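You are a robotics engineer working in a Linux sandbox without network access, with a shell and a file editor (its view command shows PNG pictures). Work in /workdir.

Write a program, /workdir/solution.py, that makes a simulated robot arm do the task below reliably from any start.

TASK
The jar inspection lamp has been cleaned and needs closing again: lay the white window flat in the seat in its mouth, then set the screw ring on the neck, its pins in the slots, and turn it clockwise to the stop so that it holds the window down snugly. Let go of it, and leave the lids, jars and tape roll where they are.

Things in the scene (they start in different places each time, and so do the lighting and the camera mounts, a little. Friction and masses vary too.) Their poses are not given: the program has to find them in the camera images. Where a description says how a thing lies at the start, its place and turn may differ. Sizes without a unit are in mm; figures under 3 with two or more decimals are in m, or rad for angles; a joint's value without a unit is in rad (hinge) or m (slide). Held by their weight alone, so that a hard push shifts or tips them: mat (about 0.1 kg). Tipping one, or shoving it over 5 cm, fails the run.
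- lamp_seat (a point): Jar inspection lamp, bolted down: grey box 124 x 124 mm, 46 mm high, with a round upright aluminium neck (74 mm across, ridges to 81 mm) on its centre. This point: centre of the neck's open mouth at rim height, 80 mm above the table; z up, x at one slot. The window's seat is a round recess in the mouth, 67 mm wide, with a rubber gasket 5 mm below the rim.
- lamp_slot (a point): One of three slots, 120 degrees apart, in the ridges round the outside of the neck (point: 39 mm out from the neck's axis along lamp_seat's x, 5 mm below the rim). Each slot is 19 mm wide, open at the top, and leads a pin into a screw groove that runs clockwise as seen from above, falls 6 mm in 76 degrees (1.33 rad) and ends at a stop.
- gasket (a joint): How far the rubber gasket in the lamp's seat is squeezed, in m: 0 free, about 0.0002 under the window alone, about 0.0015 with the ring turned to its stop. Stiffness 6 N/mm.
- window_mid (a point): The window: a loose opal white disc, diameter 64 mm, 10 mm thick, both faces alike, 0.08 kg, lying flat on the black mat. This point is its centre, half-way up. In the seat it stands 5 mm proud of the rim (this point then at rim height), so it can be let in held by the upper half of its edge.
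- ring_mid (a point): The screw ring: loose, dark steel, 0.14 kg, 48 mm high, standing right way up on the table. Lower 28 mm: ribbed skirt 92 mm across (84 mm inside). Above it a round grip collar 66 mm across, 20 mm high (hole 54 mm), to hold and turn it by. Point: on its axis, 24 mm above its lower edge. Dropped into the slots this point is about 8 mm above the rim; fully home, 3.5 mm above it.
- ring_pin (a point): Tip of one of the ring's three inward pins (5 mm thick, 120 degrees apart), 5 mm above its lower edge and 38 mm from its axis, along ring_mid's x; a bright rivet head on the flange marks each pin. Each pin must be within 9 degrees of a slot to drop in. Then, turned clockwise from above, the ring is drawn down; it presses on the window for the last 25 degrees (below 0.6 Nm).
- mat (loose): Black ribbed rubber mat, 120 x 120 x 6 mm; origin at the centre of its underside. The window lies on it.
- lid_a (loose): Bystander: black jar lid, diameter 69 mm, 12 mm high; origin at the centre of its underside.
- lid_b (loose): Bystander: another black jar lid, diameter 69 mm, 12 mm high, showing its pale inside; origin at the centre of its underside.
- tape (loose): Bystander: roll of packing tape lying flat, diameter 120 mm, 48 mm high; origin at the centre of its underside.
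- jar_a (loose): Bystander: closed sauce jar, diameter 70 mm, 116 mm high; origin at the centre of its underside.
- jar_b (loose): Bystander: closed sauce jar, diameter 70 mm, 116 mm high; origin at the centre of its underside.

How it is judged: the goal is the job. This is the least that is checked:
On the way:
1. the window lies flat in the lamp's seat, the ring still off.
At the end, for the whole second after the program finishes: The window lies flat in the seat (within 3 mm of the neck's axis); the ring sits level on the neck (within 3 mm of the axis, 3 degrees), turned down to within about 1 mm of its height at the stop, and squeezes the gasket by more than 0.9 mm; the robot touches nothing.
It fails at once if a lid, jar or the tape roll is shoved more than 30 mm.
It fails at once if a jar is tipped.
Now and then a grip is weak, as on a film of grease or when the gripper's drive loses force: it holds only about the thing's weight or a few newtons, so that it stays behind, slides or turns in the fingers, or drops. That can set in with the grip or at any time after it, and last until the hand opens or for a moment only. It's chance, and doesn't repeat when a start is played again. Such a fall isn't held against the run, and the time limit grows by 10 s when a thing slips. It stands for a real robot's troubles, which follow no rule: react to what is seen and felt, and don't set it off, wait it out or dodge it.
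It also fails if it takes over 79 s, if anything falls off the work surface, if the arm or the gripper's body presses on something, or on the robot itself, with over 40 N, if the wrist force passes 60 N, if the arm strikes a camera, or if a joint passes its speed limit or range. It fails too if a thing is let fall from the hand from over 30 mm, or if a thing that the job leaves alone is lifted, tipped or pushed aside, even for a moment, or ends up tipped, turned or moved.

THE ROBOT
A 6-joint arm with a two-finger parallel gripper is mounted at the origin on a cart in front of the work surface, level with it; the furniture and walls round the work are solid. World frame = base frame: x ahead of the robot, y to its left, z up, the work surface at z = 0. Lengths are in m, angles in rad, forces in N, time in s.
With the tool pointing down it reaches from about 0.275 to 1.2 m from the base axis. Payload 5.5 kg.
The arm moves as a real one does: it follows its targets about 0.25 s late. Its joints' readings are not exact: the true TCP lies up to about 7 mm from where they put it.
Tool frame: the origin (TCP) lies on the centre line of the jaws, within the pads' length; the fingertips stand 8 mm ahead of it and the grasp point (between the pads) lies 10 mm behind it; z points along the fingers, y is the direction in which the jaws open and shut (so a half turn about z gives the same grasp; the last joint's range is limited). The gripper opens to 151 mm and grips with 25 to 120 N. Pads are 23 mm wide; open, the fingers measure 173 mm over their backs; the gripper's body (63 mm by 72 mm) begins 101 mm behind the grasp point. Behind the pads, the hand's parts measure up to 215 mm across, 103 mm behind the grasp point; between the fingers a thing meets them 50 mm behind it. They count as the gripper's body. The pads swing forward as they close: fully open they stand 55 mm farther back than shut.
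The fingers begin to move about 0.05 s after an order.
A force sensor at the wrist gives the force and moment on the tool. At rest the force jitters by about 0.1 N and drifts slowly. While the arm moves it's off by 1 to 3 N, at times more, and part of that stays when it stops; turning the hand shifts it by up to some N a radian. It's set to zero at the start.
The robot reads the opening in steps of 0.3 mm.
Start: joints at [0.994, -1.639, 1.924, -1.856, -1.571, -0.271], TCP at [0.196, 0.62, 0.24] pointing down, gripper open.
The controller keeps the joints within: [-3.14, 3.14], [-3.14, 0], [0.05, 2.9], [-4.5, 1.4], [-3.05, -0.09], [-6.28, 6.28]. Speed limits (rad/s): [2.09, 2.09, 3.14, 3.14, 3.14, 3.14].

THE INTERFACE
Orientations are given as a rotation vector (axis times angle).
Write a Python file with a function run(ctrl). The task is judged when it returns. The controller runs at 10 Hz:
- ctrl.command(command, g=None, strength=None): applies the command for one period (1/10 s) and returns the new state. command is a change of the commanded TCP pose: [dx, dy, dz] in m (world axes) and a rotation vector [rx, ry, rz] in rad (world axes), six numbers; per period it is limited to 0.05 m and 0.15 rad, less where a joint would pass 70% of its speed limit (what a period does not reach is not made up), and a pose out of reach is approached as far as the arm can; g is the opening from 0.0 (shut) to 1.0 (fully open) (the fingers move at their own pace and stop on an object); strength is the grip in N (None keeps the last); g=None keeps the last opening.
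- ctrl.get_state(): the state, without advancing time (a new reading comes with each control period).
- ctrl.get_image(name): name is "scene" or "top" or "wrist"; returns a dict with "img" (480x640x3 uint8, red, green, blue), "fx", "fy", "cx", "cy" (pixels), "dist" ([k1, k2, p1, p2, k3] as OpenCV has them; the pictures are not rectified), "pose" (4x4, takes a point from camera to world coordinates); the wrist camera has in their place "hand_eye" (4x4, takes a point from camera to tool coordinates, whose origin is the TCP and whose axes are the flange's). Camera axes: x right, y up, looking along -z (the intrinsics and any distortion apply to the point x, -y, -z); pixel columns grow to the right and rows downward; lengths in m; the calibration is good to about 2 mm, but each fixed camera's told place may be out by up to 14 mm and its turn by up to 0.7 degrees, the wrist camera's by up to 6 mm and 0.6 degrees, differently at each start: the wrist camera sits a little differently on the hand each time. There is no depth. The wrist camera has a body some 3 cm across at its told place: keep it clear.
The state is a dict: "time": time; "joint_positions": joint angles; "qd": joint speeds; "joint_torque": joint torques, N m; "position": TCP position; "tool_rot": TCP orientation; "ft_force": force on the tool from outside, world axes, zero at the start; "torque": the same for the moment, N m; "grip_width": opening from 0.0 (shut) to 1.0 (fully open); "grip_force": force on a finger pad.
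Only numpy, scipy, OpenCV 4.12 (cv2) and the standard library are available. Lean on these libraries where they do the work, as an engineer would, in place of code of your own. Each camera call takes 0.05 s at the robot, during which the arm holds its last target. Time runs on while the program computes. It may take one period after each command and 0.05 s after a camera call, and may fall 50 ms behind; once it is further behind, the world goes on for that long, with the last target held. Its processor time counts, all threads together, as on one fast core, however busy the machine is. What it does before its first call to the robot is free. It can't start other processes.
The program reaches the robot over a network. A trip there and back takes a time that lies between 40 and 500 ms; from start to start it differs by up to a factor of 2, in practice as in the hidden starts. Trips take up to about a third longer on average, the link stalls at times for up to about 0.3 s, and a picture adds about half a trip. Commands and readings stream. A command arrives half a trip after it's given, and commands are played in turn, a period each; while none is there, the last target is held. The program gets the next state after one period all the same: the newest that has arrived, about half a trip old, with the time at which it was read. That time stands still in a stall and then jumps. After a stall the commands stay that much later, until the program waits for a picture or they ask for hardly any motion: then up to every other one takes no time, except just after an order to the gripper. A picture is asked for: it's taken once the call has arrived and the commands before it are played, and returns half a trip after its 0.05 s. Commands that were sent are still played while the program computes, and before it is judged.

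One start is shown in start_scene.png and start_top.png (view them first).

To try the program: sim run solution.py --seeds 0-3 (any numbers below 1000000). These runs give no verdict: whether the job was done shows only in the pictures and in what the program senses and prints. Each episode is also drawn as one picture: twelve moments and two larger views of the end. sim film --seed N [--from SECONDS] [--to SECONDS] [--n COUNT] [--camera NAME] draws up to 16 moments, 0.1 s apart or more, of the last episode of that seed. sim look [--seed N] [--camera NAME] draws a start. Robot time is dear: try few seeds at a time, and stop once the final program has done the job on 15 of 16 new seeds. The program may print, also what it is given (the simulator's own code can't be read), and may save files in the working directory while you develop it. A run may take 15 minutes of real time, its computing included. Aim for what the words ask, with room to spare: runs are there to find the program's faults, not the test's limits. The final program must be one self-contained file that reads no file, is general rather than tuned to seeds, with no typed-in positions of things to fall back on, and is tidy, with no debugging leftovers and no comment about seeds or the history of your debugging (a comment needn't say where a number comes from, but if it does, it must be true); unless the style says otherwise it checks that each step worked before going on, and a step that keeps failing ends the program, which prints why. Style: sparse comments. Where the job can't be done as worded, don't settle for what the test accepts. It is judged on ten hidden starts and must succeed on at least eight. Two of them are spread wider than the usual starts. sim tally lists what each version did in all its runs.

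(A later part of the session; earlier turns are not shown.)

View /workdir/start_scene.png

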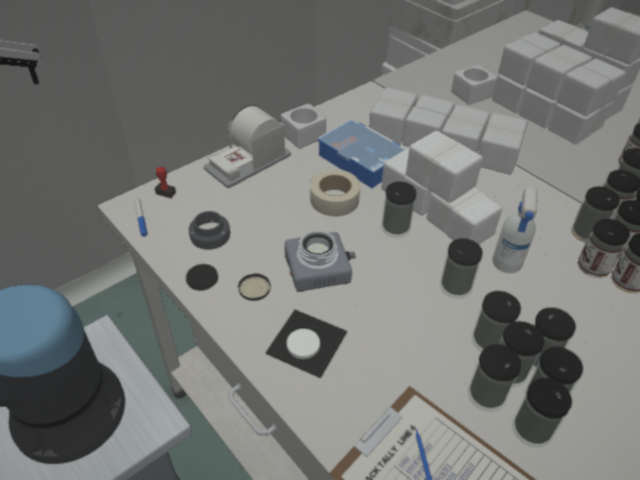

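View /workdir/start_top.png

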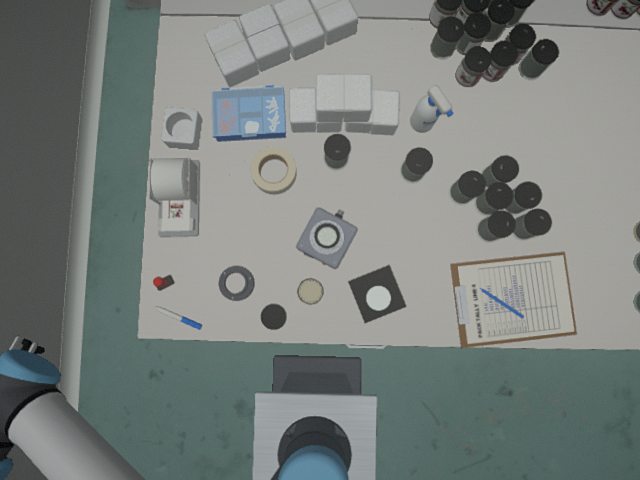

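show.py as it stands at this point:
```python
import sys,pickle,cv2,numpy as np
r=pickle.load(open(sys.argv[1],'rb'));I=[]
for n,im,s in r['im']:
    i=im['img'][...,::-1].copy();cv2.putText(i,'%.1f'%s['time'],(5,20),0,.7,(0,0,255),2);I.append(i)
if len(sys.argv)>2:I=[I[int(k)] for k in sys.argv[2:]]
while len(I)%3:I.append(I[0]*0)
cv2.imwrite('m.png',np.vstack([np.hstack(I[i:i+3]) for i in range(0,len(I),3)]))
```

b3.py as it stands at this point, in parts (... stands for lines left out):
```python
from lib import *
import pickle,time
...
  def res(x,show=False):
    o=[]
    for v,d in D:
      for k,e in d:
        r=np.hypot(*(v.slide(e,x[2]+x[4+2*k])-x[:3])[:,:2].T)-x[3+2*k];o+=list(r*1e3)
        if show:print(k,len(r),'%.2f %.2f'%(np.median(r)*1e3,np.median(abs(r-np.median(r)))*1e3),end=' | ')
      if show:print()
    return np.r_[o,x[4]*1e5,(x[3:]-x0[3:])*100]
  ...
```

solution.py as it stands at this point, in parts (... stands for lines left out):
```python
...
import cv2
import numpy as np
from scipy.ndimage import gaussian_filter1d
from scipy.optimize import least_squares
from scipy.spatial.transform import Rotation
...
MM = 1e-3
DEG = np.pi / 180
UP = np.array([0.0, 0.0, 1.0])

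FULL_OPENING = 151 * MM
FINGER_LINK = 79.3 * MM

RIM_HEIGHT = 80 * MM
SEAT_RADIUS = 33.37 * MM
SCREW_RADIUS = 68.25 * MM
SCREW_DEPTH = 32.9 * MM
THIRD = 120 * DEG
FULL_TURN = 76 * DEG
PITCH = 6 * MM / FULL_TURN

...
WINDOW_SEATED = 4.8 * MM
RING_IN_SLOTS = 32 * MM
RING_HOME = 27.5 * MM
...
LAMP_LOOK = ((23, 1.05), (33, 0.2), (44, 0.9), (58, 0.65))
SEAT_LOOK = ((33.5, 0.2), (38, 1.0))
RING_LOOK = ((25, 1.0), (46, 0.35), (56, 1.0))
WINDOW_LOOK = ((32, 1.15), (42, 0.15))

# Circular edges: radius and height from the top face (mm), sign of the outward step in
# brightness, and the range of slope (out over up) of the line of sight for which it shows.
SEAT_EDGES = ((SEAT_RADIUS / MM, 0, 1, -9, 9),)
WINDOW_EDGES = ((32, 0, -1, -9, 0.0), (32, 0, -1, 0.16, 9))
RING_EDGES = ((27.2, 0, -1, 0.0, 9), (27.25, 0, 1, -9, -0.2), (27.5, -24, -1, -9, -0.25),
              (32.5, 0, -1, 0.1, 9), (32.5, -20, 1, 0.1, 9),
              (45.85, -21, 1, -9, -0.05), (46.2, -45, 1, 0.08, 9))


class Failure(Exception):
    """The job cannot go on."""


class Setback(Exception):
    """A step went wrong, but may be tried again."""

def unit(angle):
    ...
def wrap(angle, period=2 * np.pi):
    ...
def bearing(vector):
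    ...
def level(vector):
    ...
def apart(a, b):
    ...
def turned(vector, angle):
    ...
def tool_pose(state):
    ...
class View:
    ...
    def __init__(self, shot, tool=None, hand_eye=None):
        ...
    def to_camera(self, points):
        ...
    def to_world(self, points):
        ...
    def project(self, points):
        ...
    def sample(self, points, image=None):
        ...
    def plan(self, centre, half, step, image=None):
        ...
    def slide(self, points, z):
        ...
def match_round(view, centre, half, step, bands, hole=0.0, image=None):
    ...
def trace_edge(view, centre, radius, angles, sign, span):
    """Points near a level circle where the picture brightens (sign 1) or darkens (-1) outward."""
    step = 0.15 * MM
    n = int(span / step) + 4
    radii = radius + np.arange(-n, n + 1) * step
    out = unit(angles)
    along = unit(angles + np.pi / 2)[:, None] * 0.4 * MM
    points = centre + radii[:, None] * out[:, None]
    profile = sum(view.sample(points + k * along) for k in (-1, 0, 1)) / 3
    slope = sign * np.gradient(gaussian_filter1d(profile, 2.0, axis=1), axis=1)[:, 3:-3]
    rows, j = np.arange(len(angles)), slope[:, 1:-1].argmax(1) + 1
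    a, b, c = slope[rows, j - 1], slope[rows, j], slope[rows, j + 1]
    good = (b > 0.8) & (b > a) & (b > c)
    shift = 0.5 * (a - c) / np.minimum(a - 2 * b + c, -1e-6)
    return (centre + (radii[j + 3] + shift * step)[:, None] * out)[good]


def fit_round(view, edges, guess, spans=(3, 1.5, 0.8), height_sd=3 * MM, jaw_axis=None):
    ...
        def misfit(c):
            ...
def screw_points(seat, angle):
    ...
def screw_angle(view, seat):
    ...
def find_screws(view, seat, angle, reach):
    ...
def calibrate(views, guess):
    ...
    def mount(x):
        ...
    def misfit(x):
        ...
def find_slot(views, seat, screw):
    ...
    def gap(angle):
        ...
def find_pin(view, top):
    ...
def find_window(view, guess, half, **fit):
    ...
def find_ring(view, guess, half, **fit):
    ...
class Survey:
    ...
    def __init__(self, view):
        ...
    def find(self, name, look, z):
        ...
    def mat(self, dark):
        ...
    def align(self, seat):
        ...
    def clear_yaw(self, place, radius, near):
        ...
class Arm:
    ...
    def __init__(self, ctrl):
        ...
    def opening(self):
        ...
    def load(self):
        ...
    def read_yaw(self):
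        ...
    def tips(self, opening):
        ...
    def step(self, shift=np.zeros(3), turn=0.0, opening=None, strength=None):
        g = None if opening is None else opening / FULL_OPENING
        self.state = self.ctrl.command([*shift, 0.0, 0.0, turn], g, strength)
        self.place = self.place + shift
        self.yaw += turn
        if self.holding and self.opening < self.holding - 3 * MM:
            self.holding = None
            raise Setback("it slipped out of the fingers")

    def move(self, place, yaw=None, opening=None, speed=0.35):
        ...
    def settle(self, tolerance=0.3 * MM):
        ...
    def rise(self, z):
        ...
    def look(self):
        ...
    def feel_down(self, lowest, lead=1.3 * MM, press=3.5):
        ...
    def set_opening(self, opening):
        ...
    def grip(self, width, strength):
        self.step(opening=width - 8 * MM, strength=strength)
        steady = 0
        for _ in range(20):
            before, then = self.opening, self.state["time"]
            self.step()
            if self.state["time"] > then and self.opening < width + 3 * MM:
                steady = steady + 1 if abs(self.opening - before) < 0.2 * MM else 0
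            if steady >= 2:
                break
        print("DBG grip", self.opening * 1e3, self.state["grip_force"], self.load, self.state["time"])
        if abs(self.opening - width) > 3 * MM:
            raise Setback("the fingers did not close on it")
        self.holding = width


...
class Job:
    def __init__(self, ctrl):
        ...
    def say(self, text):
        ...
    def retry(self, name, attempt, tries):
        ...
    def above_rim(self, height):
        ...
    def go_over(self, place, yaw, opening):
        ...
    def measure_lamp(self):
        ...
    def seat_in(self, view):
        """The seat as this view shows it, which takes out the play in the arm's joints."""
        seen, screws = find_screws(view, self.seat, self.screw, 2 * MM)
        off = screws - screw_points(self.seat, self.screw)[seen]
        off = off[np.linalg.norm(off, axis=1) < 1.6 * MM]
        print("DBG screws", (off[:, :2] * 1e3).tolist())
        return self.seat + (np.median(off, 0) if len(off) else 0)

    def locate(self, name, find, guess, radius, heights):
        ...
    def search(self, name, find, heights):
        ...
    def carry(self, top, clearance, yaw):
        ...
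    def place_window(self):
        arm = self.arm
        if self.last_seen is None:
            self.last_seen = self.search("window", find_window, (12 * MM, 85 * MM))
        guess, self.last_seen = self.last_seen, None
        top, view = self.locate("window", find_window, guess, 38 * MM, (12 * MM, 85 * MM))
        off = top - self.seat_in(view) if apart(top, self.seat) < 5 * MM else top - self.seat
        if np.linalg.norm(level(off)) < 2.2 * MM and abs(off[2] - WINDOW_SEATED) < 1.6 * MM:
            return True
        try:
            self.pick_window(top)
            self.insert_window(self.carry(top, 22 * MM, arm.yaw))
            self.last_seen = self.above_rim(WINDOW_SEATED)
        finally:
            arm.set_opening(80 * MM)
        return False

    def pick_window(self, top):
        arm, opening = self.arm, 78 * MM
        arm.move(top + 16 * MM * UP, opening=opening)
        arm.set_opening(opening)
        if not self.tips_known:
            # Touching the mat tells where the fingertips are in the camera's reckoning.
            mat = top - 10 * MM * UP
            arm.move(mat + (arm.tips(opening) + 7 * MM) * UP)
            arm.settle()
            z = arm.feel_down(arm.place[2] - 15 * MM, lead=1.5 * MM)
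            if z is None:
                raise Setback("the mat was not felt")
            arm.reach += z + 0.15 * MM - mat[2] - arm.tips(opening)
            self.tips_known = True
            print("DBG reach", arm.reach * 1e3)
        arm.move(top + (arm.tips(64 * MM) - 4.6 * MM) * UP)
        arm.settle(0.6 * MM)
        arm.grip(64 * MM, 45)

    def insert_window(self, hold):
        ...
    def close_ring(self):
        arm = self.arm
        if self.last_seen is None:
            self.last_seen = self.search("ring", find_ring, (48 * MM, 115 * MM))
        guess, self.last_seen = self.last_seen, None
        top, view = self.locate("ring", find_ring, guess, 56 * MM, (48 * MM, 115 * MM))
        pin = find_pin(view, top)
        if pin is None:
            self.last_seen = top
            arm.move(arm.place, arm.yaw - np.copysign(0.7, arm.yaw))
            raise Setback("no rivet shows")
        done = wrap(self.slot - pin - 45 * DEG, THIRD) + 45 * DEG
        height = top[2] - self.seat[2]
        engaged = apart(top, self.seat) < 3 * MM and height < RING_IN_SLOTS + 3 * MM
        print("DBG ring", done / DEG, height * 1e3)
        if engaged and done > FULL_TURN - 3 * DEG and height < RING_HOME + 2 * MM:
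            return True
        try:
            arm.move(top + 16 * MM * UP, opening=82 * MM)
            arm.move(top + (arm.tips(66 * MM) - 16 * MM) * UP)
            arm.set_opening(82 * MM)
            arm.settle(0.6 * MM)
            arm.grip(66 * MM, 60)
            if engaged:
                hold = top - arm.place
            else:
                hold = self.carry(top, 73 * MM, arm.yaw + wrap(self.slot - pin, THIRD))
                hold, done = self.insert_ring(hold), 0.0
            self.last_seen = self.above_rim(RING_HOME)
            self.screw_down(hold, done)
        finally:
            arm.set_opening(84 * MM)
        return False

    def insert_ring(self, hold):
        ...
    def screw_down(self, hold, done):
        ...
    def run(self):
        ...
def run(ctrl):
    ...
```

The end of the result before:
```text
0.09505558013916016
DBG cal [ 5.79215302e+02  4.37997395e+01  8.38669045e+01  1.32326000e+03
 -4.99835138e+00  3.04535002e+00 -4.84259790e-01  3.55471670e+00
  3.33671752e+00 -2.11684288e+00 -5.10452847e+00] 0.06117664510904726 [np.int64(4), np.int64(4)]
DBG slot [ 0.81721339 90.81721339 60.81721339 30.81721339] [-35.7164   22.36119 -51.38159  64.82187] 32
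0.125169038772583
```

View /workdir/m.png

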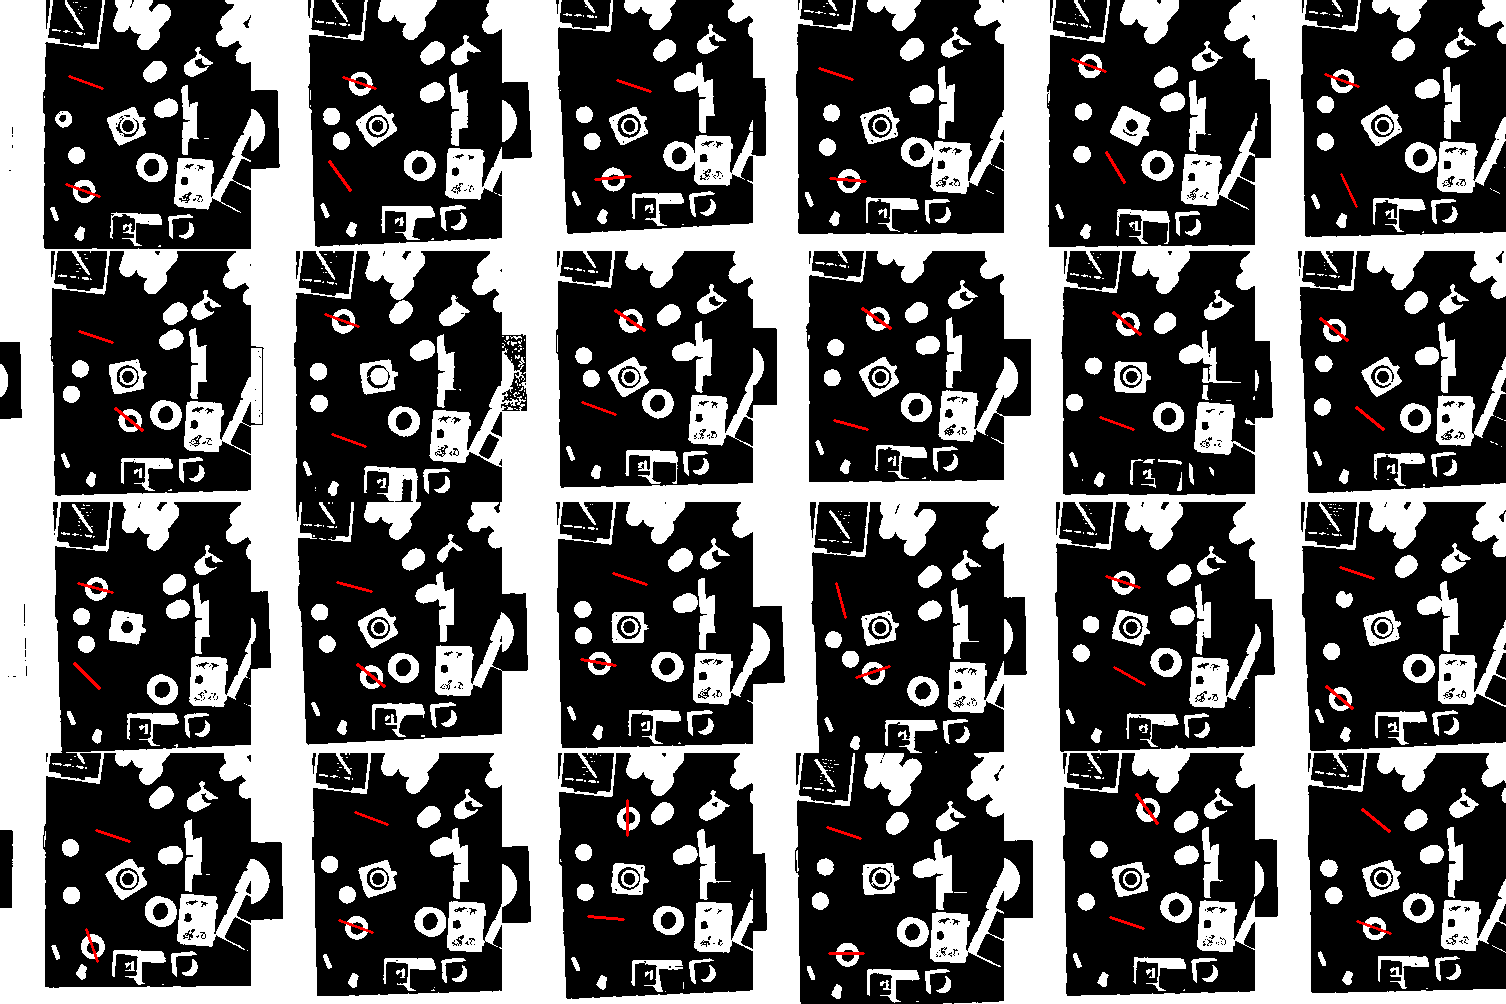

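```bash
cd /workdir; cat > go.sh <<'E'
cat solution.py dbg_tail.py > dev.py; sim run dev.py --seeds $1
E
sh go.sh 1
```

```text
seed 1: ran (53.71 s, 0.06 s of it while the program computed)
  peaks (forces smoothed over 0.04 s; joint_speed as a share of its limit): {'wrist_N': 30.57, 'joint_speed': 0.44}
  printed:
    DBG file d/r53133.pk
    DBG cal [ 579.21   43.85   83.83 1323.89   -3.97    2.85   -0.51    3.62    3.58   -3.03   -4.63] 0.0612226191332988 [np.int64(4), np.int64(4)]
    DBG slot [ 0.85 90.85 60.85 30.85] [-32.34  24.9  -52.98  61.31] 32
      6.8 s  measuring the lamp: done
    DBG locate window [ 433.62 -204.35   18.91] [-4.6  -2.2  -0.92] [-145.6  -248.2   -64.92] 1.0 -1.2217304763960306 10.2583
    DBG touch 7.634727647265825 [-1.95  2.08  4.84] 13.9583
    DBG reach 9.130066998344011
    DBG grip 61.18203580901858 44.092367738485336 [-7.07  6.78 18.51 -0.  ] 15.4583
     16.2 s  seating the window: it slipped out of the fingers
    DBG search [(array([ 432.93, -205.04,   21.96]), 1.0), (array([ 433.62, -220.1 ,   88.83]), 0.0)]
    DBG locate window [ 433.15 -204.12   18.84] [ 0.22  0.92 -3.11] [-146.06 -247.97  -64.98] 1.0 -1.1344640137963142 20.6833
    DBG grip 61.18203580901858 43.49928840994835 [-8.02  7.92 21.75 -0.01] 22.5917
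     23.3 s  seating the window: it slipped out of the fingers
    DBG search [(array([ 433.33, -204.39,   21.42]), 1.0), (array([ 435.4 , -219.87,   88.83]), 0.0)]
    DBG locate window [ 433.48 -203.69   18.87] [ 0.16  0.69 -2.55] [-145.73 -247.54  -64.96] 1.0 -1.1344640137963142 27.825
    DBG grip 61.18203580901858 43.49897772073746 [-7.73  8.14 21.72 -0.  ] 29.7167
     30.4 s  seating the window: it slipped out of the fingers
    DBG search [(array([ 433.81, -203.57,   21.32]), 1.0), (array([ 435.73, -219.44,   88.83]), 0.0)]
    DBG locate window [ 434.01 -202.91   18.88] [ 0.2   0.66 -2.44] [-145.2  -246.76  -64.95] 1.0 -1.1344640137963142 35.1833
    DBG grip 61.18203580901858 43.64411652088165 [-8.19  6.97 21.14 -0.01] 37.0917
     37.8 s  seating the window: it slipped out of the fingers
    DBG search [(array([ 433.7 , -203.61,   21.99]), 1.0), (array([ 436.26, -218.66,   88.83]), 0.0)]
    DBG locate window [ 433.85 -202.8    18.9 ] [ 0.14  0.81 -3.09] [-145.37 -246.65  -64.93] 1.0 -1.1344640137963142 42.525
    DBG grip 61.18203580901858 43.52803900837898 [-7.68  7.59 21.43 -0.01] 44.4333
     45.1 s  seating the window: it slipped out of the fingers
    DBG search [(array([ 433.93, -203.13,   21.72]), 1.0), (array([ 436.1 , -218.55,   88.83]), 0.0)]
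    DBG locate window [ 434.07 -202.39   18.91] [ 0.14  0.74 -2.82] [-145.14 -246.24  -64.92] 1.0 -1.1344640137963142 49.6667
    DBG grip 61.18203580901858 43.49044159054756 [-7.84  7.7  22.02 -0.01] 51.5667
     52.3 s  seating the window: it slipped out of the fingers
    Stopped: seating the window did not work in 6 tries
seed 1 drawn, picture: /workdir/pics/film_5_1.png
1 run
```

```bash
cd /workdir; python3 - <<'E'
s=open('solution.py').read()
s=s.replace("opening=width - 8 * MM, strength","opening=width - 13 * MM, strength")
s=s.replace("""        if abs(self.opening - width) > 3 * MM:
            raise Setback("the fingers did not close on it")
        self.holding = width""","""        if not -7 * MM < self.opening - width < 3 * MM:
            raise Setback("the fingers did not close on it")
        self.holding = min(self.opening, width - 3 * MM)""")
s=s.replace("self.opening < self.holding - 3 * MM","self.opening < self.holding - 4 * MM")
s=s.replace("arm.grip(64 * MM, 45)","arm.grip(64 * MM, 35)").replace("arm.grip(66 * MM, 60)","arm.grip(66 * MM, 45)")
open('solution.py','w').write(s)
E
sh go.sh 1
```

```text
seed 1: ran (69.57 s, 0.05 s of it while the program computed)
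  peaks (forces smoothed over 0.04 s; joint_speed as a share of its limit): {'wrist_N': 34.9, 'joint_speed': 0.44}
  printed:
    DBG file d/r53133.pk
    DBG cal [ 579.21   43.85   83.83 1323.89   -3.97    2.85   -0.51    3.62    3.58   -3.03   -4.63] 0.0612226191332988 [np.int64(4), np.int64(4)]
    DBG slot [ 0.85 90.85 60.85 30.85] [-32.34  24.9  -52.98  61.31] 32
      6.8 s  measuring the lamp: done
    DBG locate window [ 433.6  -204.32   18.9 ] [-4.61 -2.17 -0.93] [-145.61 -248.17  -64.93] 1.0 -1.2217304763960306 10.2417
    DBG touch 7.637013556500354 [-2.07  2.08  5.07] 13.95
    DBG reach 9.144803185952531
    DBG grip 61.74077586206897 34.45463843643665 [-5.07  4.87 13.49  0.01] 15.45
    DBG held [0.  0.  2.2] [0.07 0.32 0.6 ] 0.9459459459459459 18.625
    DBG screws [[0.0, 0.0], [0.19999999999997797, 0.0], [0.19999999999997797, 0.1999999999999988]]
    DBG touch 86.71391778315723 [-2.66  0.65  5.29] 22.525
    DBG home 88.02710702332087
    DBG locate window [579.35  44.17  86.38] [ 0.14  0.32 -2.25] [0.14 0.32 2.55] 0.9902912621359223 -1.2217304763960306 24.3917
    DBG screws [[0.0, 0.0], [0.19999999999997797, -0.1999999999999988], [0.0, 0.0], [0.19999999999997797, 0.1999999999999988]]
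    DBG grip 62.29951591511937 32.385821923799085 [-9.03  4.47 30.16 -0.1 ] 26.2917
    DBG held [0.  0.  2.2] [0.11 0.29 0.92] 0.9864864864864865 27.6333
    DBG screws [[0.0, -0.20000000000000573], [0.0, -0.1999999999999988], [0.19999999999997797, 0.0]]
    DBG touch 86.66426678237632 [-4.33  0.62  7.65] 31.5167
    DBG home 87.70902354145092
    DBG locate window [579.13  43.97  86.35] [-0.08  0.12 -2.28] [-0.08  0.12  2.52] 0.9902912621359223 -1.2217304763960306 33.3917
    DBG screws [[0.0, -0.20000000000000573], [0.19999999999997797, -0.1999999999999988], [0.0, -0.1999999999999988], [0.19999999999997797, 0.1999999999999988]]
    DBG grip 62.29951591511937 32.76204209282696 [-7.24  5.68 28.76  0.  ] 35.2917
    DBG held [0.  0.  2.2] [0.08 0.35 1.  ] 0.972972972972973 36.5583
    DBG screws [[0.0, -0.20000000000000573], [0.0, -0.1999999999999988], [0.19999999999997797, 0.0]]
    DBG touch 86.68779830156778 [-3.67  0.73  6.95] 40.5583
    DBG home 87.62769479291812
    DBG locate window [579.18  43.98  86.33] [-0.03  0.13 -2.3 ] [-0.03  0.13  2.5 ] 0.9902912621359223 -1.2217304763960306 42.45
    DBG screws [[0.0, 0.0], [0.19999999999997797, -0.1999999999999988], [0.19999999999997797, 0.0], [0.19999999999997797, 0.1999999999999988]]
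    DBG grip 62.29951591511937 32.08866088857121 [-7.6   5.42 29.17 -0.04] 44.35
    DBG held [0.  0.  2.2] [0.07 0.37 0.94] 0.9864864864864865 45.5083
    DBG screws [[0.19999999999997797, -0.20000000000000573], [0.0, -0.1999999999999988], [0.19999999999997797, 0.0]]
    DBG touch 86.67736218550786 [-3.03  0.16  7.35] 49.4
    DBG home 87.68981750651272
    DBG locate window [579.32  43.99  86.32] [ 0.11  0.14 -2.31] [0.11 0.14 2.49] 1.0 -1.2217304763960306 51.275
    DBG screws [[0.0, 0.0], [0.19999999999997797, -0.1999999999999988], [0.0, 0.0], [0.19999999999997797, 0.1999999999999988]]
    DBG grip 62.29951591511937 32.53201257994078 [-8.91  5.39 30.57 -0.02] 53.1833
    DBG held [0.  0.  2.2] [0.05 0.39 0.93] 0.9864864864864865 54.3417
    DBG screws [[0.19999999999997797, -0.20000000000000573], [0.0, -0.1999999999999988], [0.19999999999997797, 0.0]]
    DBG touch 86.68356124766356 [-3.46  1.14  6.63] 58.3417
    DBG home 87.69611560624826
    DBG locate window [579.34  44.    86.34] [ 0.13  0.15 -2.29] [0.13 0.15 2.51] 0.9902912621359223 -1.2217304763960306 60.2083
    DBG screws [[0.0, 0.0], [0.19999999999997797, -0.1999999999999988], [0.0, -0.1999999999999988], [0.19999999999997797, 0.1999999999999988]]
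    DBG grip 62.29951591511937 32.58492887156535 [-8.68  4.99 30.13 -0.02] 62.225
    DBG held [0.  0.  2.2] [0.06 0.38 0.91] 0.9864864864864865 63.5083
    DBG screws [[0.0, -0.20000000000000573], [0.0, -0.1999999999999988], [0.19999999999997797, 0.0]]
    DBG touch 86.73111343222834 [-2.23  0.35  4.08] 67.5083
    DBG home 87.71849233142333
    Stopped: seating the window did not work in 6 tries
seed 1 drawn, picture: /workdir/pics/film_6_1.png
1 run
```

```bash
cd /workdir; python3 - <<'E'
from solution import *
import pickle
r=pickle.load(open('d/r53133.pk','rb'));o=[]
for k in (4,5,7):
    n,im,s=r['im'][k];o.append(cv2.resize(im['img'][130:370,160:400,::-1],None,fx=2.6,fy=2.6,interpolation=cv2.INTER_CUBIC))
cv2.imwrite('m.png',np.hstack(o))
for a,s in r['st']:
    if 14<s['time']<16.5 or 22<s['time']<23.6: print(round(s['time'],2),(s['position'][2]*1e3).round(2),s['ft_force'].round(1),round(s['grip_width']*151,1),round(s['grip_force'],1))
E
```

View /workdir/m.png

```text
14.03 7.51 [-5.4  5.1 13.1] 77.9 6.6
14.15 7.39 [-10.8   9.4  26.1] 77.9 13.0
14.25 7.4 [-10.2   8.6  23.3] 77.9 11.5
14.34 8.25 [-0.8  0.7 -0.3] 77.9 0.0
14.45 11.6 [-1.2  1.3 -0.3] 77.9 0.0
14.55 14.06 [-0.6  1.  -0.2] 77.9 0.0
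14.65 15.4 [-0.3  0.7 -0. ] 77.9 0.0
14.74 16.04 [-0.4  0.6  0.1] 77.9 0.0
14.85 16.42 [-0.4  0.9  0. ] 77.9 0.0
14.95 16.56 [-0.5  0.8 -0.2] 77.9 0.0
15.05 16.63 [-0.5  0.9 -0.2] 77.9 0.0
15.15 16.68 [-0.4  0.6 -0.5] 65.1 0.0
15.24 17.02 [-5.4  5.5 14.4] 61.7 34.3
15.35 17.03 [-5.1  5.1 13.7] 61.7 34.4
15.45 17.04 [-5.1  4.9 13.5] 61.7 34.5
15.53 17.07 [-5.1  5.  13.4] 61.7 34.5
15.65 17.03 [-5.   4.9 13.3] 61.7 34.5
15.75 17.48 [-0.5  1.2 -2. ] 61.5 37.6
15.85 20.39 [-0.8  0.6 -1.6] 61.5 37.6
15.95 27.35 [-0.2  0.1 -1.5] 61.5 37.6
16.05 38.96 [-1.   0.1 -2.6] 61.5 37.6
16.15 54.4 [-1.   0.6 -1.2] 61.5 37.6
16.25 70.21 [-0.8  1.3 -1.5] 61.5 37.6
16.35 83.61 [-1.2 -0.  -0.2] 61.5 37.6
16.45 93.07 [-0.6  0.5 -0.3] 61.5 37.6
22.02 88.04 [-0.6  0.4 -0.8] 61.5 37.6
22.12 87.72 [-0.4  0.4 -0.9] 61.5 37.6
22.23 87.44 [-0.2  0.3 -0.6] 61.5 37.6
22.32 87.19 [-0.3  0.1 -0.7] 61.5 37.6
22.42 86.92 [-0.8  0.3  0.2] 61.5 37.6
22.52 86.71 [-3.1  0.6  4.6] 61.5 40.1
22.62 86.64 [-6.   1.1  9.4] 61.5 43.5
22.73 86.6 [-7.6  1.4 12.4] 61.5 45.7
22.82 86.64 [-6.3  1.2  9.7] 61.5 44.0
22.91 86.74 [-2.5  0.8  3.6] 61.5 39.5
23.02 86.78 [-0.5  0.6  0.6] 74.6 0.0
23.12 86.88 [-0.5  0.7  0.3] 79.9 0.0
23.23 86.97 [-0.3  0.7  0.4] 79.9 0.0
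23.32 87.0 [-0.5  0.7  0.3] 79.9 0.0
23.43 88.01 [-0.3  1.  -0.2] 93.0 0.0
23.52 91.58 [-0.1  0.5 -0.6] 107.6 0.0
```

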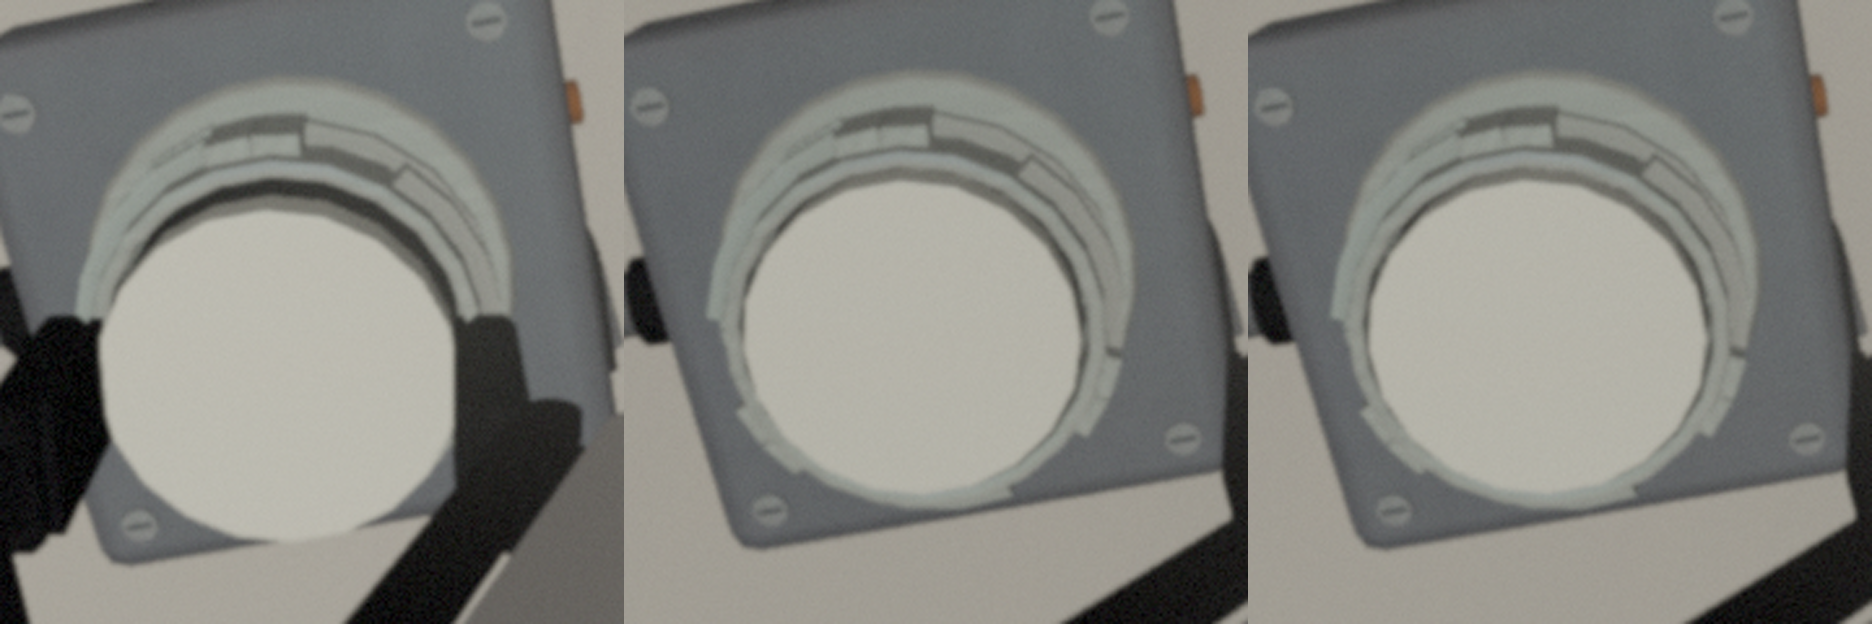

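```bash
cd /workdir; cat > b5.py <<'E'
import solution as S
from solution import *
import pickle
np.set_printoptions(precision=2,suppress=True,linewidth=160)
r=pickle.load(open('d/r53133.pk','rb'))['im']
for gam in (1,1.6,2.2):
    V=[View(im,tool_pose(s)) for n,im,s in r[1:3]]
    seat,a,H=calibrate(V,np.array([.57,.05,.08]))
    for k,g,j in((3,[.4336,-.2043,.019],None),(4,[.5792,.044,.0995],-1.22+1.57),(5,[.5793,.044,.0886],None),(7,[.5793,.044,.0886],None)):
        v=View(r[k][1],tool_pose(r[k][2]),H);v.grey=(180*(v.grey/180)**gam/gam).astype('f')
        c,sh=fit_round(v,((31.75,0,-1,-9,0),(31.75,0,-1,.16,9)),np.array(g),height_sd=.02,jaw_axis=j);print(gam,k,(c-seat)*1e3,(c-v.tool[:3,3])*1e3,sh)
E
python3 b5.py
```

```text
DBG cal [ 579.21   43.85   83.83 1323.89   -3.97    2.85   -0.51    3.62    3.58   -3.03   -4.63] 0.0612226191332988 [np.int64(4), np.int64(4)]
1 3 [-145.51 -248.91  -63.14] [ -4.51  -2.92 -15.18] 1.0
1 4 [ 0.06 -0.31 15.68] [ 0.12 -0.29  1.93] 0.9864864864864865
1 5 [ 0.21 -0.44  4.35] [  0.2   -0.42 -16.43] 0.9902912621359223
1 7 [-0.01 -0.63  4.32] [  0.01  -0.62 -16.44] 0.9902912621359223
DBG cal [ 579.21   43.85   83.83 1323.89   -3.97    2.85   -0.51    3.62    3.58   -3.03   -4.63] 0.0612226191332988 [np.int64(4), np.int64(4)]
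1.6 3 [-145.56 -248.63  -64.01] [ -4.57  -2.64 -16.05] 1.0
1.6 4 [ 0.04 -0.15 15.31] [ 0.1  -0.13  1.56] 1.0
1.6 5 [ 0.2  -0.31  4.09] [  0.2  -0.3 -16.7] 0.9902912621359223
1.6 7 [-0.02 -0.5   4.05] [ -0.01  -0.49 -16.72] 0.9902912621359223
DBG cal [ 579.21   43.85   83.83 1323.89   -3.97    2.85   -0.51    3.62    3.58   -3.03   -4.63] 0.0612226191332988 [np.int64(4), np.int64(4)]
2.2 3 [-145.61 -248.38  -64.75] [ -4.61  -2.39 -16.79] 1.0
2.2 4 [ 0.03 -0.   14.98] [0.09 0.01 1.23] 1.0
2.2 5 [ 0.19 -0.18  3.82] [  0.19  -0.17 -16.96] 0.9902912621359223
2.2 7 [-0.04 -0.36  3.77] [ -0.02  -0.35 -17.  ] 0.9902912621359223
```

```bash
cd /workdir; python3 - <<'E'
s=open('solution.py').read()
s=s.replace("""    slope = sign * np.gradient(gaussian_filter1d(profile, 2.0, axis=1), axis=1)[:, 3:-3]
""","""    # Blur is even in light, not in grey levels: undoing the gamma keeps edges in their place.
    light = gaussian_filter1d((profile / 255) ** 2.2, 2.0, axis=1)
    slope = sign * np.gradient(light, axis=1)[:, 3:-3]
""").replace("good = (b > 0.8) & (b > a) & (b > c)","good = (b > 0.007 * light[rows, j + 3] ** 0.55) & (b > a) & (b > c)").replace("-1e-6)","-1e-12)")
s=s.replace("((32, 0, -1, -9, 0.0), (32, 0, -1, 0.16, 9))","((31.72, 0, -1, -9, 0.0), (31.72, 0, -1, 0.16, 9))")
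open('solution.py','w').write(s)
E
echo "from solution import trace_edge" >> lib.py; python3 b2.py | grep -A1 '^\[ *-[0-9]\.[0-9]* *[0-9].*579' | head -1; python3 b3.py 2>&1
python3 - <<'E'
s=open('b3.py').read()
s=s.replace("x[4]*1e5,(x[3:]-x0[3:])*100]","(x[4::2]-x0[4::2])*[1e5 if k in (0,2,3,5,6) else 100 for k in range(len(cs))]]").replace("-.022","-.024")
open('b3b.py','w').write(s)
E
python3 b3b.py
```

```text
[  -3.264    3.586    0.037    3.437    3.84   579.144   43.814   83.551 1323.825   68.24   -32.68    33.61    -2.031   -5.764    0.   ]
[ 433.55 -204.53   18.88   31.77    0.     30.9   -11.84]
0 73 -0.08 0.09 | 1 16 -0.26 0.20 | 
0 71 0.05 0.08 | 1 21 -0.02 0.16 | 
0 71 -0.02 0.08 | 1 34 0.13 0.11 | 
0 68 -0.03 0.12 | 1 36 -0.07 0.08 | 
0 71 0.03 0.09 | 1 31 0.05 0.09 | 
[460.51 282.25  49.33  26.72  -0.    27.36 -21.53  27.39   1.73  45.98 -19.4   46.44 -43.5   32.48   2.34  33.   -16.13]
0 47 -0.00 0.07 | 1 43 -0.13 0.07 | 2 49 -0.07 0.12 | 3 77 -0.13 0.11 | 4 24 0.11 0.15 | 5 33 0.00 0.12 | 6 33 -0.03 0.12 | 
0 51 0.07 0.12 | 1 47 -0.04 0.06 | 2 53 -0.00 0.12 | 3 64 -0.05 0.10 | 4 35 0.06 0.10 | 5 41 0.01 0.10 | 6 41 0.08 0.11 | 
0 50 -0.03 0.11 | 1 48 0.04 0.05 | 2 54 0.06 0.10 | 3 74 0.03 0.10 | 4 33 -0.02 0.09 | 5 40 -0.11 0.11 | 6 40 -0.05 0.15 | 
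0 49 -0.07 0.07 | 1 49 -0.00 0.08 | 2 53 -0.01 0.12 | 3 73 0.03 0.10 | 4 33 0.01 0.09 | 5 39 -0.05 0.12 | 6 39 -0.01 0.10 | 
0 50 0.14 0.09 | 1 48 0.08 0.06 | 2 53 0.01 0.10 | 3 74 0.10 0.13 | 4 32 -0.09 0.09 | 5 39 0.17 0.07 | 6 39 0.02 0.10 | 
0 52 -0.24 0.15 | 1 48 -0.02 0.07 | 2 52 -0.04 0.18 | 3 68 -0.02 0.10 | 4 40 -0.02 0.10 | 5 44 -0.03 0.22 | 6 44 -0.06 0.17 | 
[ 433.55 -204.53   18.88   31.77    0.     30.89  -11.85]
0 73 -0.08 0.09 | 1 16 -0.26 0.19 | 
0 71 0.05 0.08 | 1 21 -0.02 0.16 | 
0 71 -0.02 0.08 | 1 34 0.13 0.11 | 
0 68 -0.03 0.12 | 1 36 -0.07 0.08 | 
0 71 0.03 0.09 | 1 31 0.05 0.09 | 
[460.52 282.25  50.34  26.94  -0.    27.36 -22.54  27.69   0.    45.81 -20.    46.44 -44.48  32.19   0.    32.4  -20.  ]
0 47 -0.08 0.08 | 1 43 -0.14 0.07 | 2 49 -0.08 0.11 | 3 77 -0.10 0.14 | 4 24 0.10 0.15 | 5 33 0.10 0.12 | 6 33 0.18 0.15 | 
0 51 0.15 0.12 | 1 47 -0.05 0.05 | 2 53 -0.00 0.13 | 3 64 -0.05 0.11 | 4 35 0.07 0.10 | 5 41 0.01 0.15 | 6 41 0.05 0.20 | 
0 50 0.03 0.12 | 1 48 0.03 0.04 | 2 54 0.06 0.11 | 3 74 0.03 0.10 | 4 33 -0.01 0.09 | 5 40 -0.10 0.14 | 6 40 0.01 0.20 | 
0 49 -0.06 0.08 | 1 49 0.02 0.07 | 2 53 0.02 0.14 | 3 73 0.03 0.11 | 4 33 0.01 0.09 | 5 39 -0.13 0.14 | 6 39 0.01 0.20 | 
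0 50 0.14 0.12 | 1 48 0.09 0.07 | 2 53 -0.00 0.10 | 3 74 0.10 0.10 | 4 32 -0.08 0.09 | 5 39 0.17 0.10 | 6 39 0.04 0.15 | 
0 52 -0.12 0.15 | 1 48 -0.02 0.08 | 2 52 -0.02 0.18 | 3 68 -0.03 0.11 | 4 40 -0.02 0.10 | 5 44 -0.15 0.28 | 6 44 -0.26 0.14 |
```

```bash
cd /workdir; python3 - <<'E'
s=open('solution.py').read()
s=s.replace("33.37 * MM","33.6 * MM").replace("32.9 * MM","32.7 * MM").replace("31.72","31.75")
a=s.index("RING_EDGES =");b=s.index("class Failure")
s=s[:a]+"""RING_EDGES = ((26.7, -1.8, -1, 0.0, 9), (27.4, 0, 1, -9, -0.2), (27.35, -23.3, -1, -9, -0.25),
              (32.5, 0.5, -1, 0.1, 9), (33, -18, 1, 0.1, 9),
              (46, -21.2, 1, -9, -0.05), (46.45, -45.3, 1, 0.08, 9))


"""+s[b:]
s=s.replace("arm.tips(64 * MM) - 4.6 * MM","arm.tips(62 * MM) - 4.4 * MM").replace("< 1.6 * MM:\n            return True","< 2.2 * MM:\n            return True")
s=s.replace('(off[:, :2] * 1e3).tolist()','(off[:, :2] * 1e3).ravel()')
open('solution.py','w').write(s)
E
sh go.sh 1
```

```text
seed 1: ran (49.33 s, 0.1 s of it while the program computed)
  peaks (forces smoothed over 0.04 s; joint_speed as a share of its limit): {'wrist_N': 39.57, 'joint_speed': 0.44}
  printed:
    DBG file d/r53133.pk
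    DBG cal [ 579.21   43.82   83.71 1324.01   -4.27    2.54   -0.51    3.7     3.54   -3.09   -4.35] 0.05466727778355367 [np.int64(4), np.int64(4)]
    DBG slot [ 0.86 90.86 60.86 30.86] [-32.57  24.46 -53.    61.8 ] 32
      6.9 s  measuring the lamp: done
    DBG locate window [ 433.57 -204.52   19.02] [-4.64 -2.34 -0.69] [-145.64 -248.34  -64.69] 1.0 -1.2217304763960306 10.3083
    DBG touch 7.542765781596857 [-4.59  4.29 11.67] 14.1167
    DBG reach 8.930084833584498
    DBG grip 61.74077586206897 34.305835738778114 [-4.87  5.24 14.41 -0.01] 15.6167
    DBG held [0.   0.   1.78] [0.03 0.05 0.84] 1.0 18.7917
    DBG screws [0.  0.  0.  0.  0.2 0. ]
    DBG touch 86.86744014591206 [-2.18  0.67  4.71] 22.5917
    DBG home 87.67140691083598
    DBG locate window [579.22  43.98  87.82] [ 0.01  0.15 -0.69] [0.01 0.15 4.11] 0.9902912621359223 -1.2217304763960306 24.4583
    DBG screws [ 0.  -0.2  0.2 -0.2  0.  -0.2  0.2  0. ]
     24.5 s  seating the window: done
    DBG locate ring [460.45 282.3   51.12] [-1.76  4.48 -0.59] [-118.76  238.48  -32.59] 0.9939024390243902 -0.4363323129985824 27.425
    DBG ring 27.359972732023266 -32.59096397407142
    DBG grip 64.25510610079577 48.60750156920403 [-0.14  0.73  7.68 -0.01] 29.1333
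    DBG held [ 0.    0.   14.26] [-0.01  0.02 13.65] 0.9245283018867925 32.4083
    DBG screws [ 0.  -0.2  0.6 -0.4  0.2 -0.2  0.   0. ]
    DBG err [  0.23  -0.26 -72.26] -0.14002726797675313
    DBG held [-0.01  0.02 13.65] [-0.03  0.05 13.57] 0.939622641509434 33.8833
    DBG screws [ 0.  -0.2  0.  -0.2  0.  -0.2]
    DBG err [  0.05  -0.06 -49.83] -0.14002726797675313
    DBG touch 101.27597420267334 [-0.63  0.94  4.47] 40.775
    DBG floor 102.14179769711802
    DBG turn 41.47 0.0 0.0 [0. 0. 0. 0.] [579.24  43.57 102.08]
    DBG turn 41.58 3.5 -0.0 [ 0.08  0.   -0.26 -0.  ] [579.23  43.57 101.8 ]
    DBG turn 41.68 7.0 0.0 [ 0.11  0.15 -0.2  -0.  ] [579.23  43.57 101.52]
    DBG turn 41.78 10.5 0.5 [ 0.07  0.1  -0.08  0.  ] [579.23  43.57 101.25]
    DBG turn 41.88 14.0 2.1 [ 0.31 -0.92 -0.48  0.  ] [579.22  43.57 100.97]
    DBG turn 41.98 17.5 4.6 [ 0.65  0.2  -0.56 -0.  ] [579.22  43.57 100.69]
    DBG turn 42.08 20.6 7.6 [-0.46 -0.79 -0.32  0.01] [579.22  43.57 100.45]
    DBG turn 42.18 23.6 10.8 [ 0.17 -0.47 -0.28 -0.  ] [579.21  43.57 100.22]
    DBG turn 42.28 26.8 14.2 [ 1.   -0.55  0.5   0.  ] [579.21  43.57  99.96]
    DBG turn 42.38 30.2 17.4 [-0.02  0.31 -0.29  0.  ] [579.21  43.57  99.7 ]
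    DBG turn 42.48 33.4 20.3 [ 0.93 -0.84 -0.96  0.01] [579.2   43.57  99.44]
    DBG turn 42.58 36.3 23.8 [-0.21  0.97 -0.27 -0.  ] [579.2   43.57  99.21]
    DBG turn 42.68 39.8 27.0 [ 0.27 -0.01 -0.12 -0.01] [579.2   43.57  98.94]
    DBG turn 42.77 43.0 29.9 [ 0.19 -0.6  -0.6  -0.01] [579.19  43.57  98.68]
    DBG turn 42.88 45.9 33.4 [ 0.06 -0.01 -0.94 -0.01] [579.19  43.57  98.45]
    DBG turn 42.98 49.4 36.6 [ 0.33 -0.64 -0.7  -0.01] [579.19  43.57  98.18]
    DBG turn 43.07 52.6 39.3 [-0.22 -1.18 -0.2  -0.01] [579.19  43.57  97.92]
    DBG turn 43.18 55.3 43.0 [0.07 0.53 1.05 0.01] [579.18  43.57  97.71]
    DBG turn 43.28 58.8 46.2 [-0.25  0.17  1.77  0.  ] [579.18  43.57  97.44]
    DBG turn 43.38 62.2 49.4 [-0.38 -0.03  3.28  0.  ] [579.18  43.58  97.17]
    DBG turn 43.48 65.4 52.5 [0.17 0.39 3.94 0.02] [579.17  43.58  96.92]
    DBG turn 43.58 68.5 55.7 [-0.4   0.18  4.9   0.02] [579.17  43.58  96.68]
    DBG turn 43.68 71.7 59.0 [ 0.03 -0.9   5.94  0.02] [579.17  43.58  96.44]
    DBG turn 43.77 72.0 61.9 [ 0.06 -0.03  6.9   0.03] [579.17  43.58  96.44]
    DBG turn 43.88 72.0 65.4 [ 0.03 -0.41  7.81  0.02] [579.17  43.58  96.47]
    DBG turn 43.98 72.0 68.0 [0.07 0.18 8.27 0.03] [579.17  43.58  96.51]
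    DBG turn 44.08 72.0 69.9 [-0.19 -0.47  8.8   0.03] [579.17  43.58  96.55]
    DBG turn 44.18 72.4 71.0 [0.05 0.04 8.82 0.03] [579.17  43.58  96.57]
    DBG turn 44.28 73.5 71.5 [-0.27  0.33  8.19  0.03] [579.17  43.58  96.53]
    DBG turn 44.38 74.0 71.8 [-0.2   0.52  8.25  0.03] [579.17  43.59  96.53]
    DBG turn 44.48 74.3 72.2 [0.03 0.07 8.09 0.04] [579.17  43.59  96.54]
    DBG turn 44.58 74.7 72.8 [ 0.11 -0.2   7.75  0.04] [579.17  43.59  96.55]
    DBG turn 44.67 75.3 73.3 [-0.11 -0.    7.48  0.05] [579.17  43.59  96.54]
    DBG turn 44.78 75.8 73.9 [ 0.01 -0.15  7.33  0.04] [579.17  43.59  96.54]
    DBG turn 44.88 76.4 74.3 [-0.16 -0.63  7.62  0.05] [579.17  43.59  96.53]
    DBG turn 44.98 76.8 74.8 [-0.46 -0.77  7.28  0.07] [579.17  43.59  96.57]
    DBG turn 45.08 77.3 75.3 [-1.97 -0.    8.26  0.13] [579.17  43.59  96.6 ]
    DBG turn 45.18 77.8 75.8 [-3.27  0.84  9.32  0.2 ] [579.16  43.59  96.65]
    DBG turn 45.28 78.3 76.3 [-4.45  1.78 10.23  0.28] [579.16  43.59  96.7 ]
    DBG turn 45.38 78.8 76.8 [-4.81  1.72 10.39  0.62] [579.15  43.59  96.75]
    DBG turn 45.48 79.3 77.3 [-4.86  1.5  10.16  1.16] [579.14  43.59  96.81]
    DBG after 78.23509863560632 [-4.55  0.56  8.41  2.39]
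    DBG after 78.42892221829382 [-3.84  0.36  7.58  2.44]
    DBG after 78.04213450506411 [-3.9   0.46  7.11  1.62]
    DBG after 77.74427880569128 [-3.7   0.99  7.33  1.28]
    DBG after 77.48360937581886 [-4.12  1.39  7.17  1.02]
    DBG locate ring [579.    43.76 111.13] [-0.22 -0.07 -0.08] [-0.22 -0.07 27.42] 0.9475308641975309 -1.3127147222555553 47.9667
    DBG ring 76.35997273202325 27.423704248530175
     48.0 s  closing the ring: done
seed 1 drawn, picture: /workdir/pics/film_7_1.png
1 run
```

View /workdir/pics/film_7_1.png

```bash
cd /workdir; python3 show.py d/r53133.pk 7 8 9; python3 - <<'E'
import pickle,numpy as np
r=pickle.load(open('d/r53133.pk','rb'))
for a,s in r['st']:
    if np.linalg.norm(s['ft_force'])>12: print(round(s['time'],2),(s['position'][2]*1e3).round(2),s['ft_force'].round(1),round(s['grip_width']*151,1),round(s['grip_force'],1))
E
```

View /workdir/m.png

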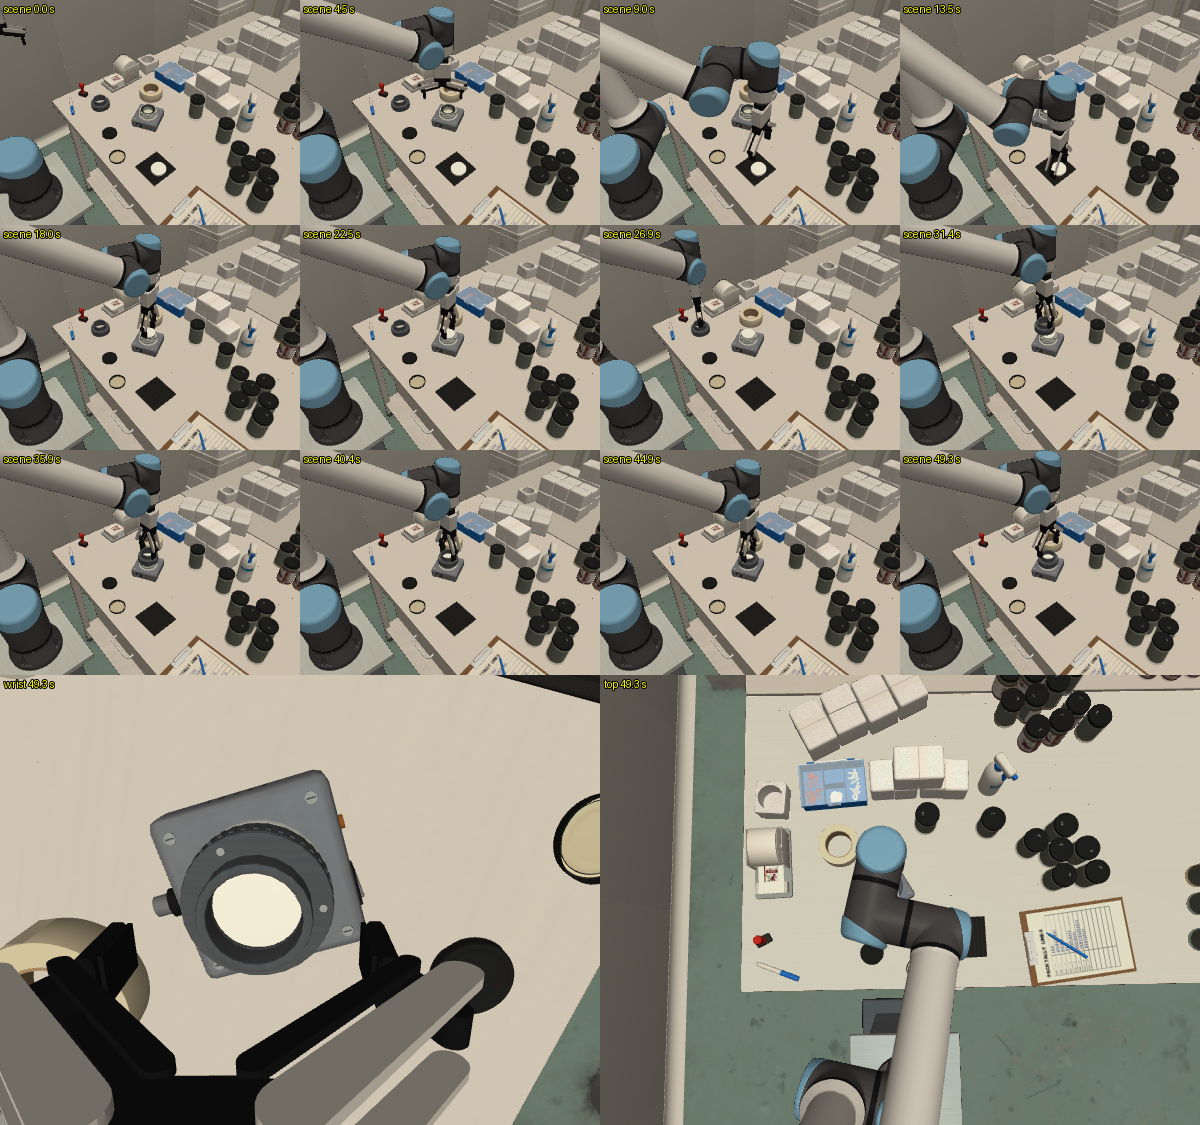

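```text
14.12 7.54 [-4.8  4.5 11.6] 77.9 5.8
14.22 7.42 [-9.1  7.9 21.9] 77.9 10.9
14.31 7.34 [-13.8  12.   33.3] 77.9 16.5
14.43 7.37 [-12.   10.2  27.3] 77.9 13.7
15.42 17.62 [-5.1  5.6 15.3] 61.7 34.1
15.52 17.63 [-4.9  5.3 14.5] 61.7 34.3
15.62 17.61 [-4.9  5.2 14.4] 61.7 34.3
15.7 17.61 [-4.9  5.1 14.3] 61.7 34.3
15.82 17.63 [-4.8  5.1 14.3] 61.7 34.3
22.78 86.62 [-7.6  1.6 13.2] 61.5 44.0
22.88 86.66 [-7.1  1.6 11.8] 61.5 43.4
```

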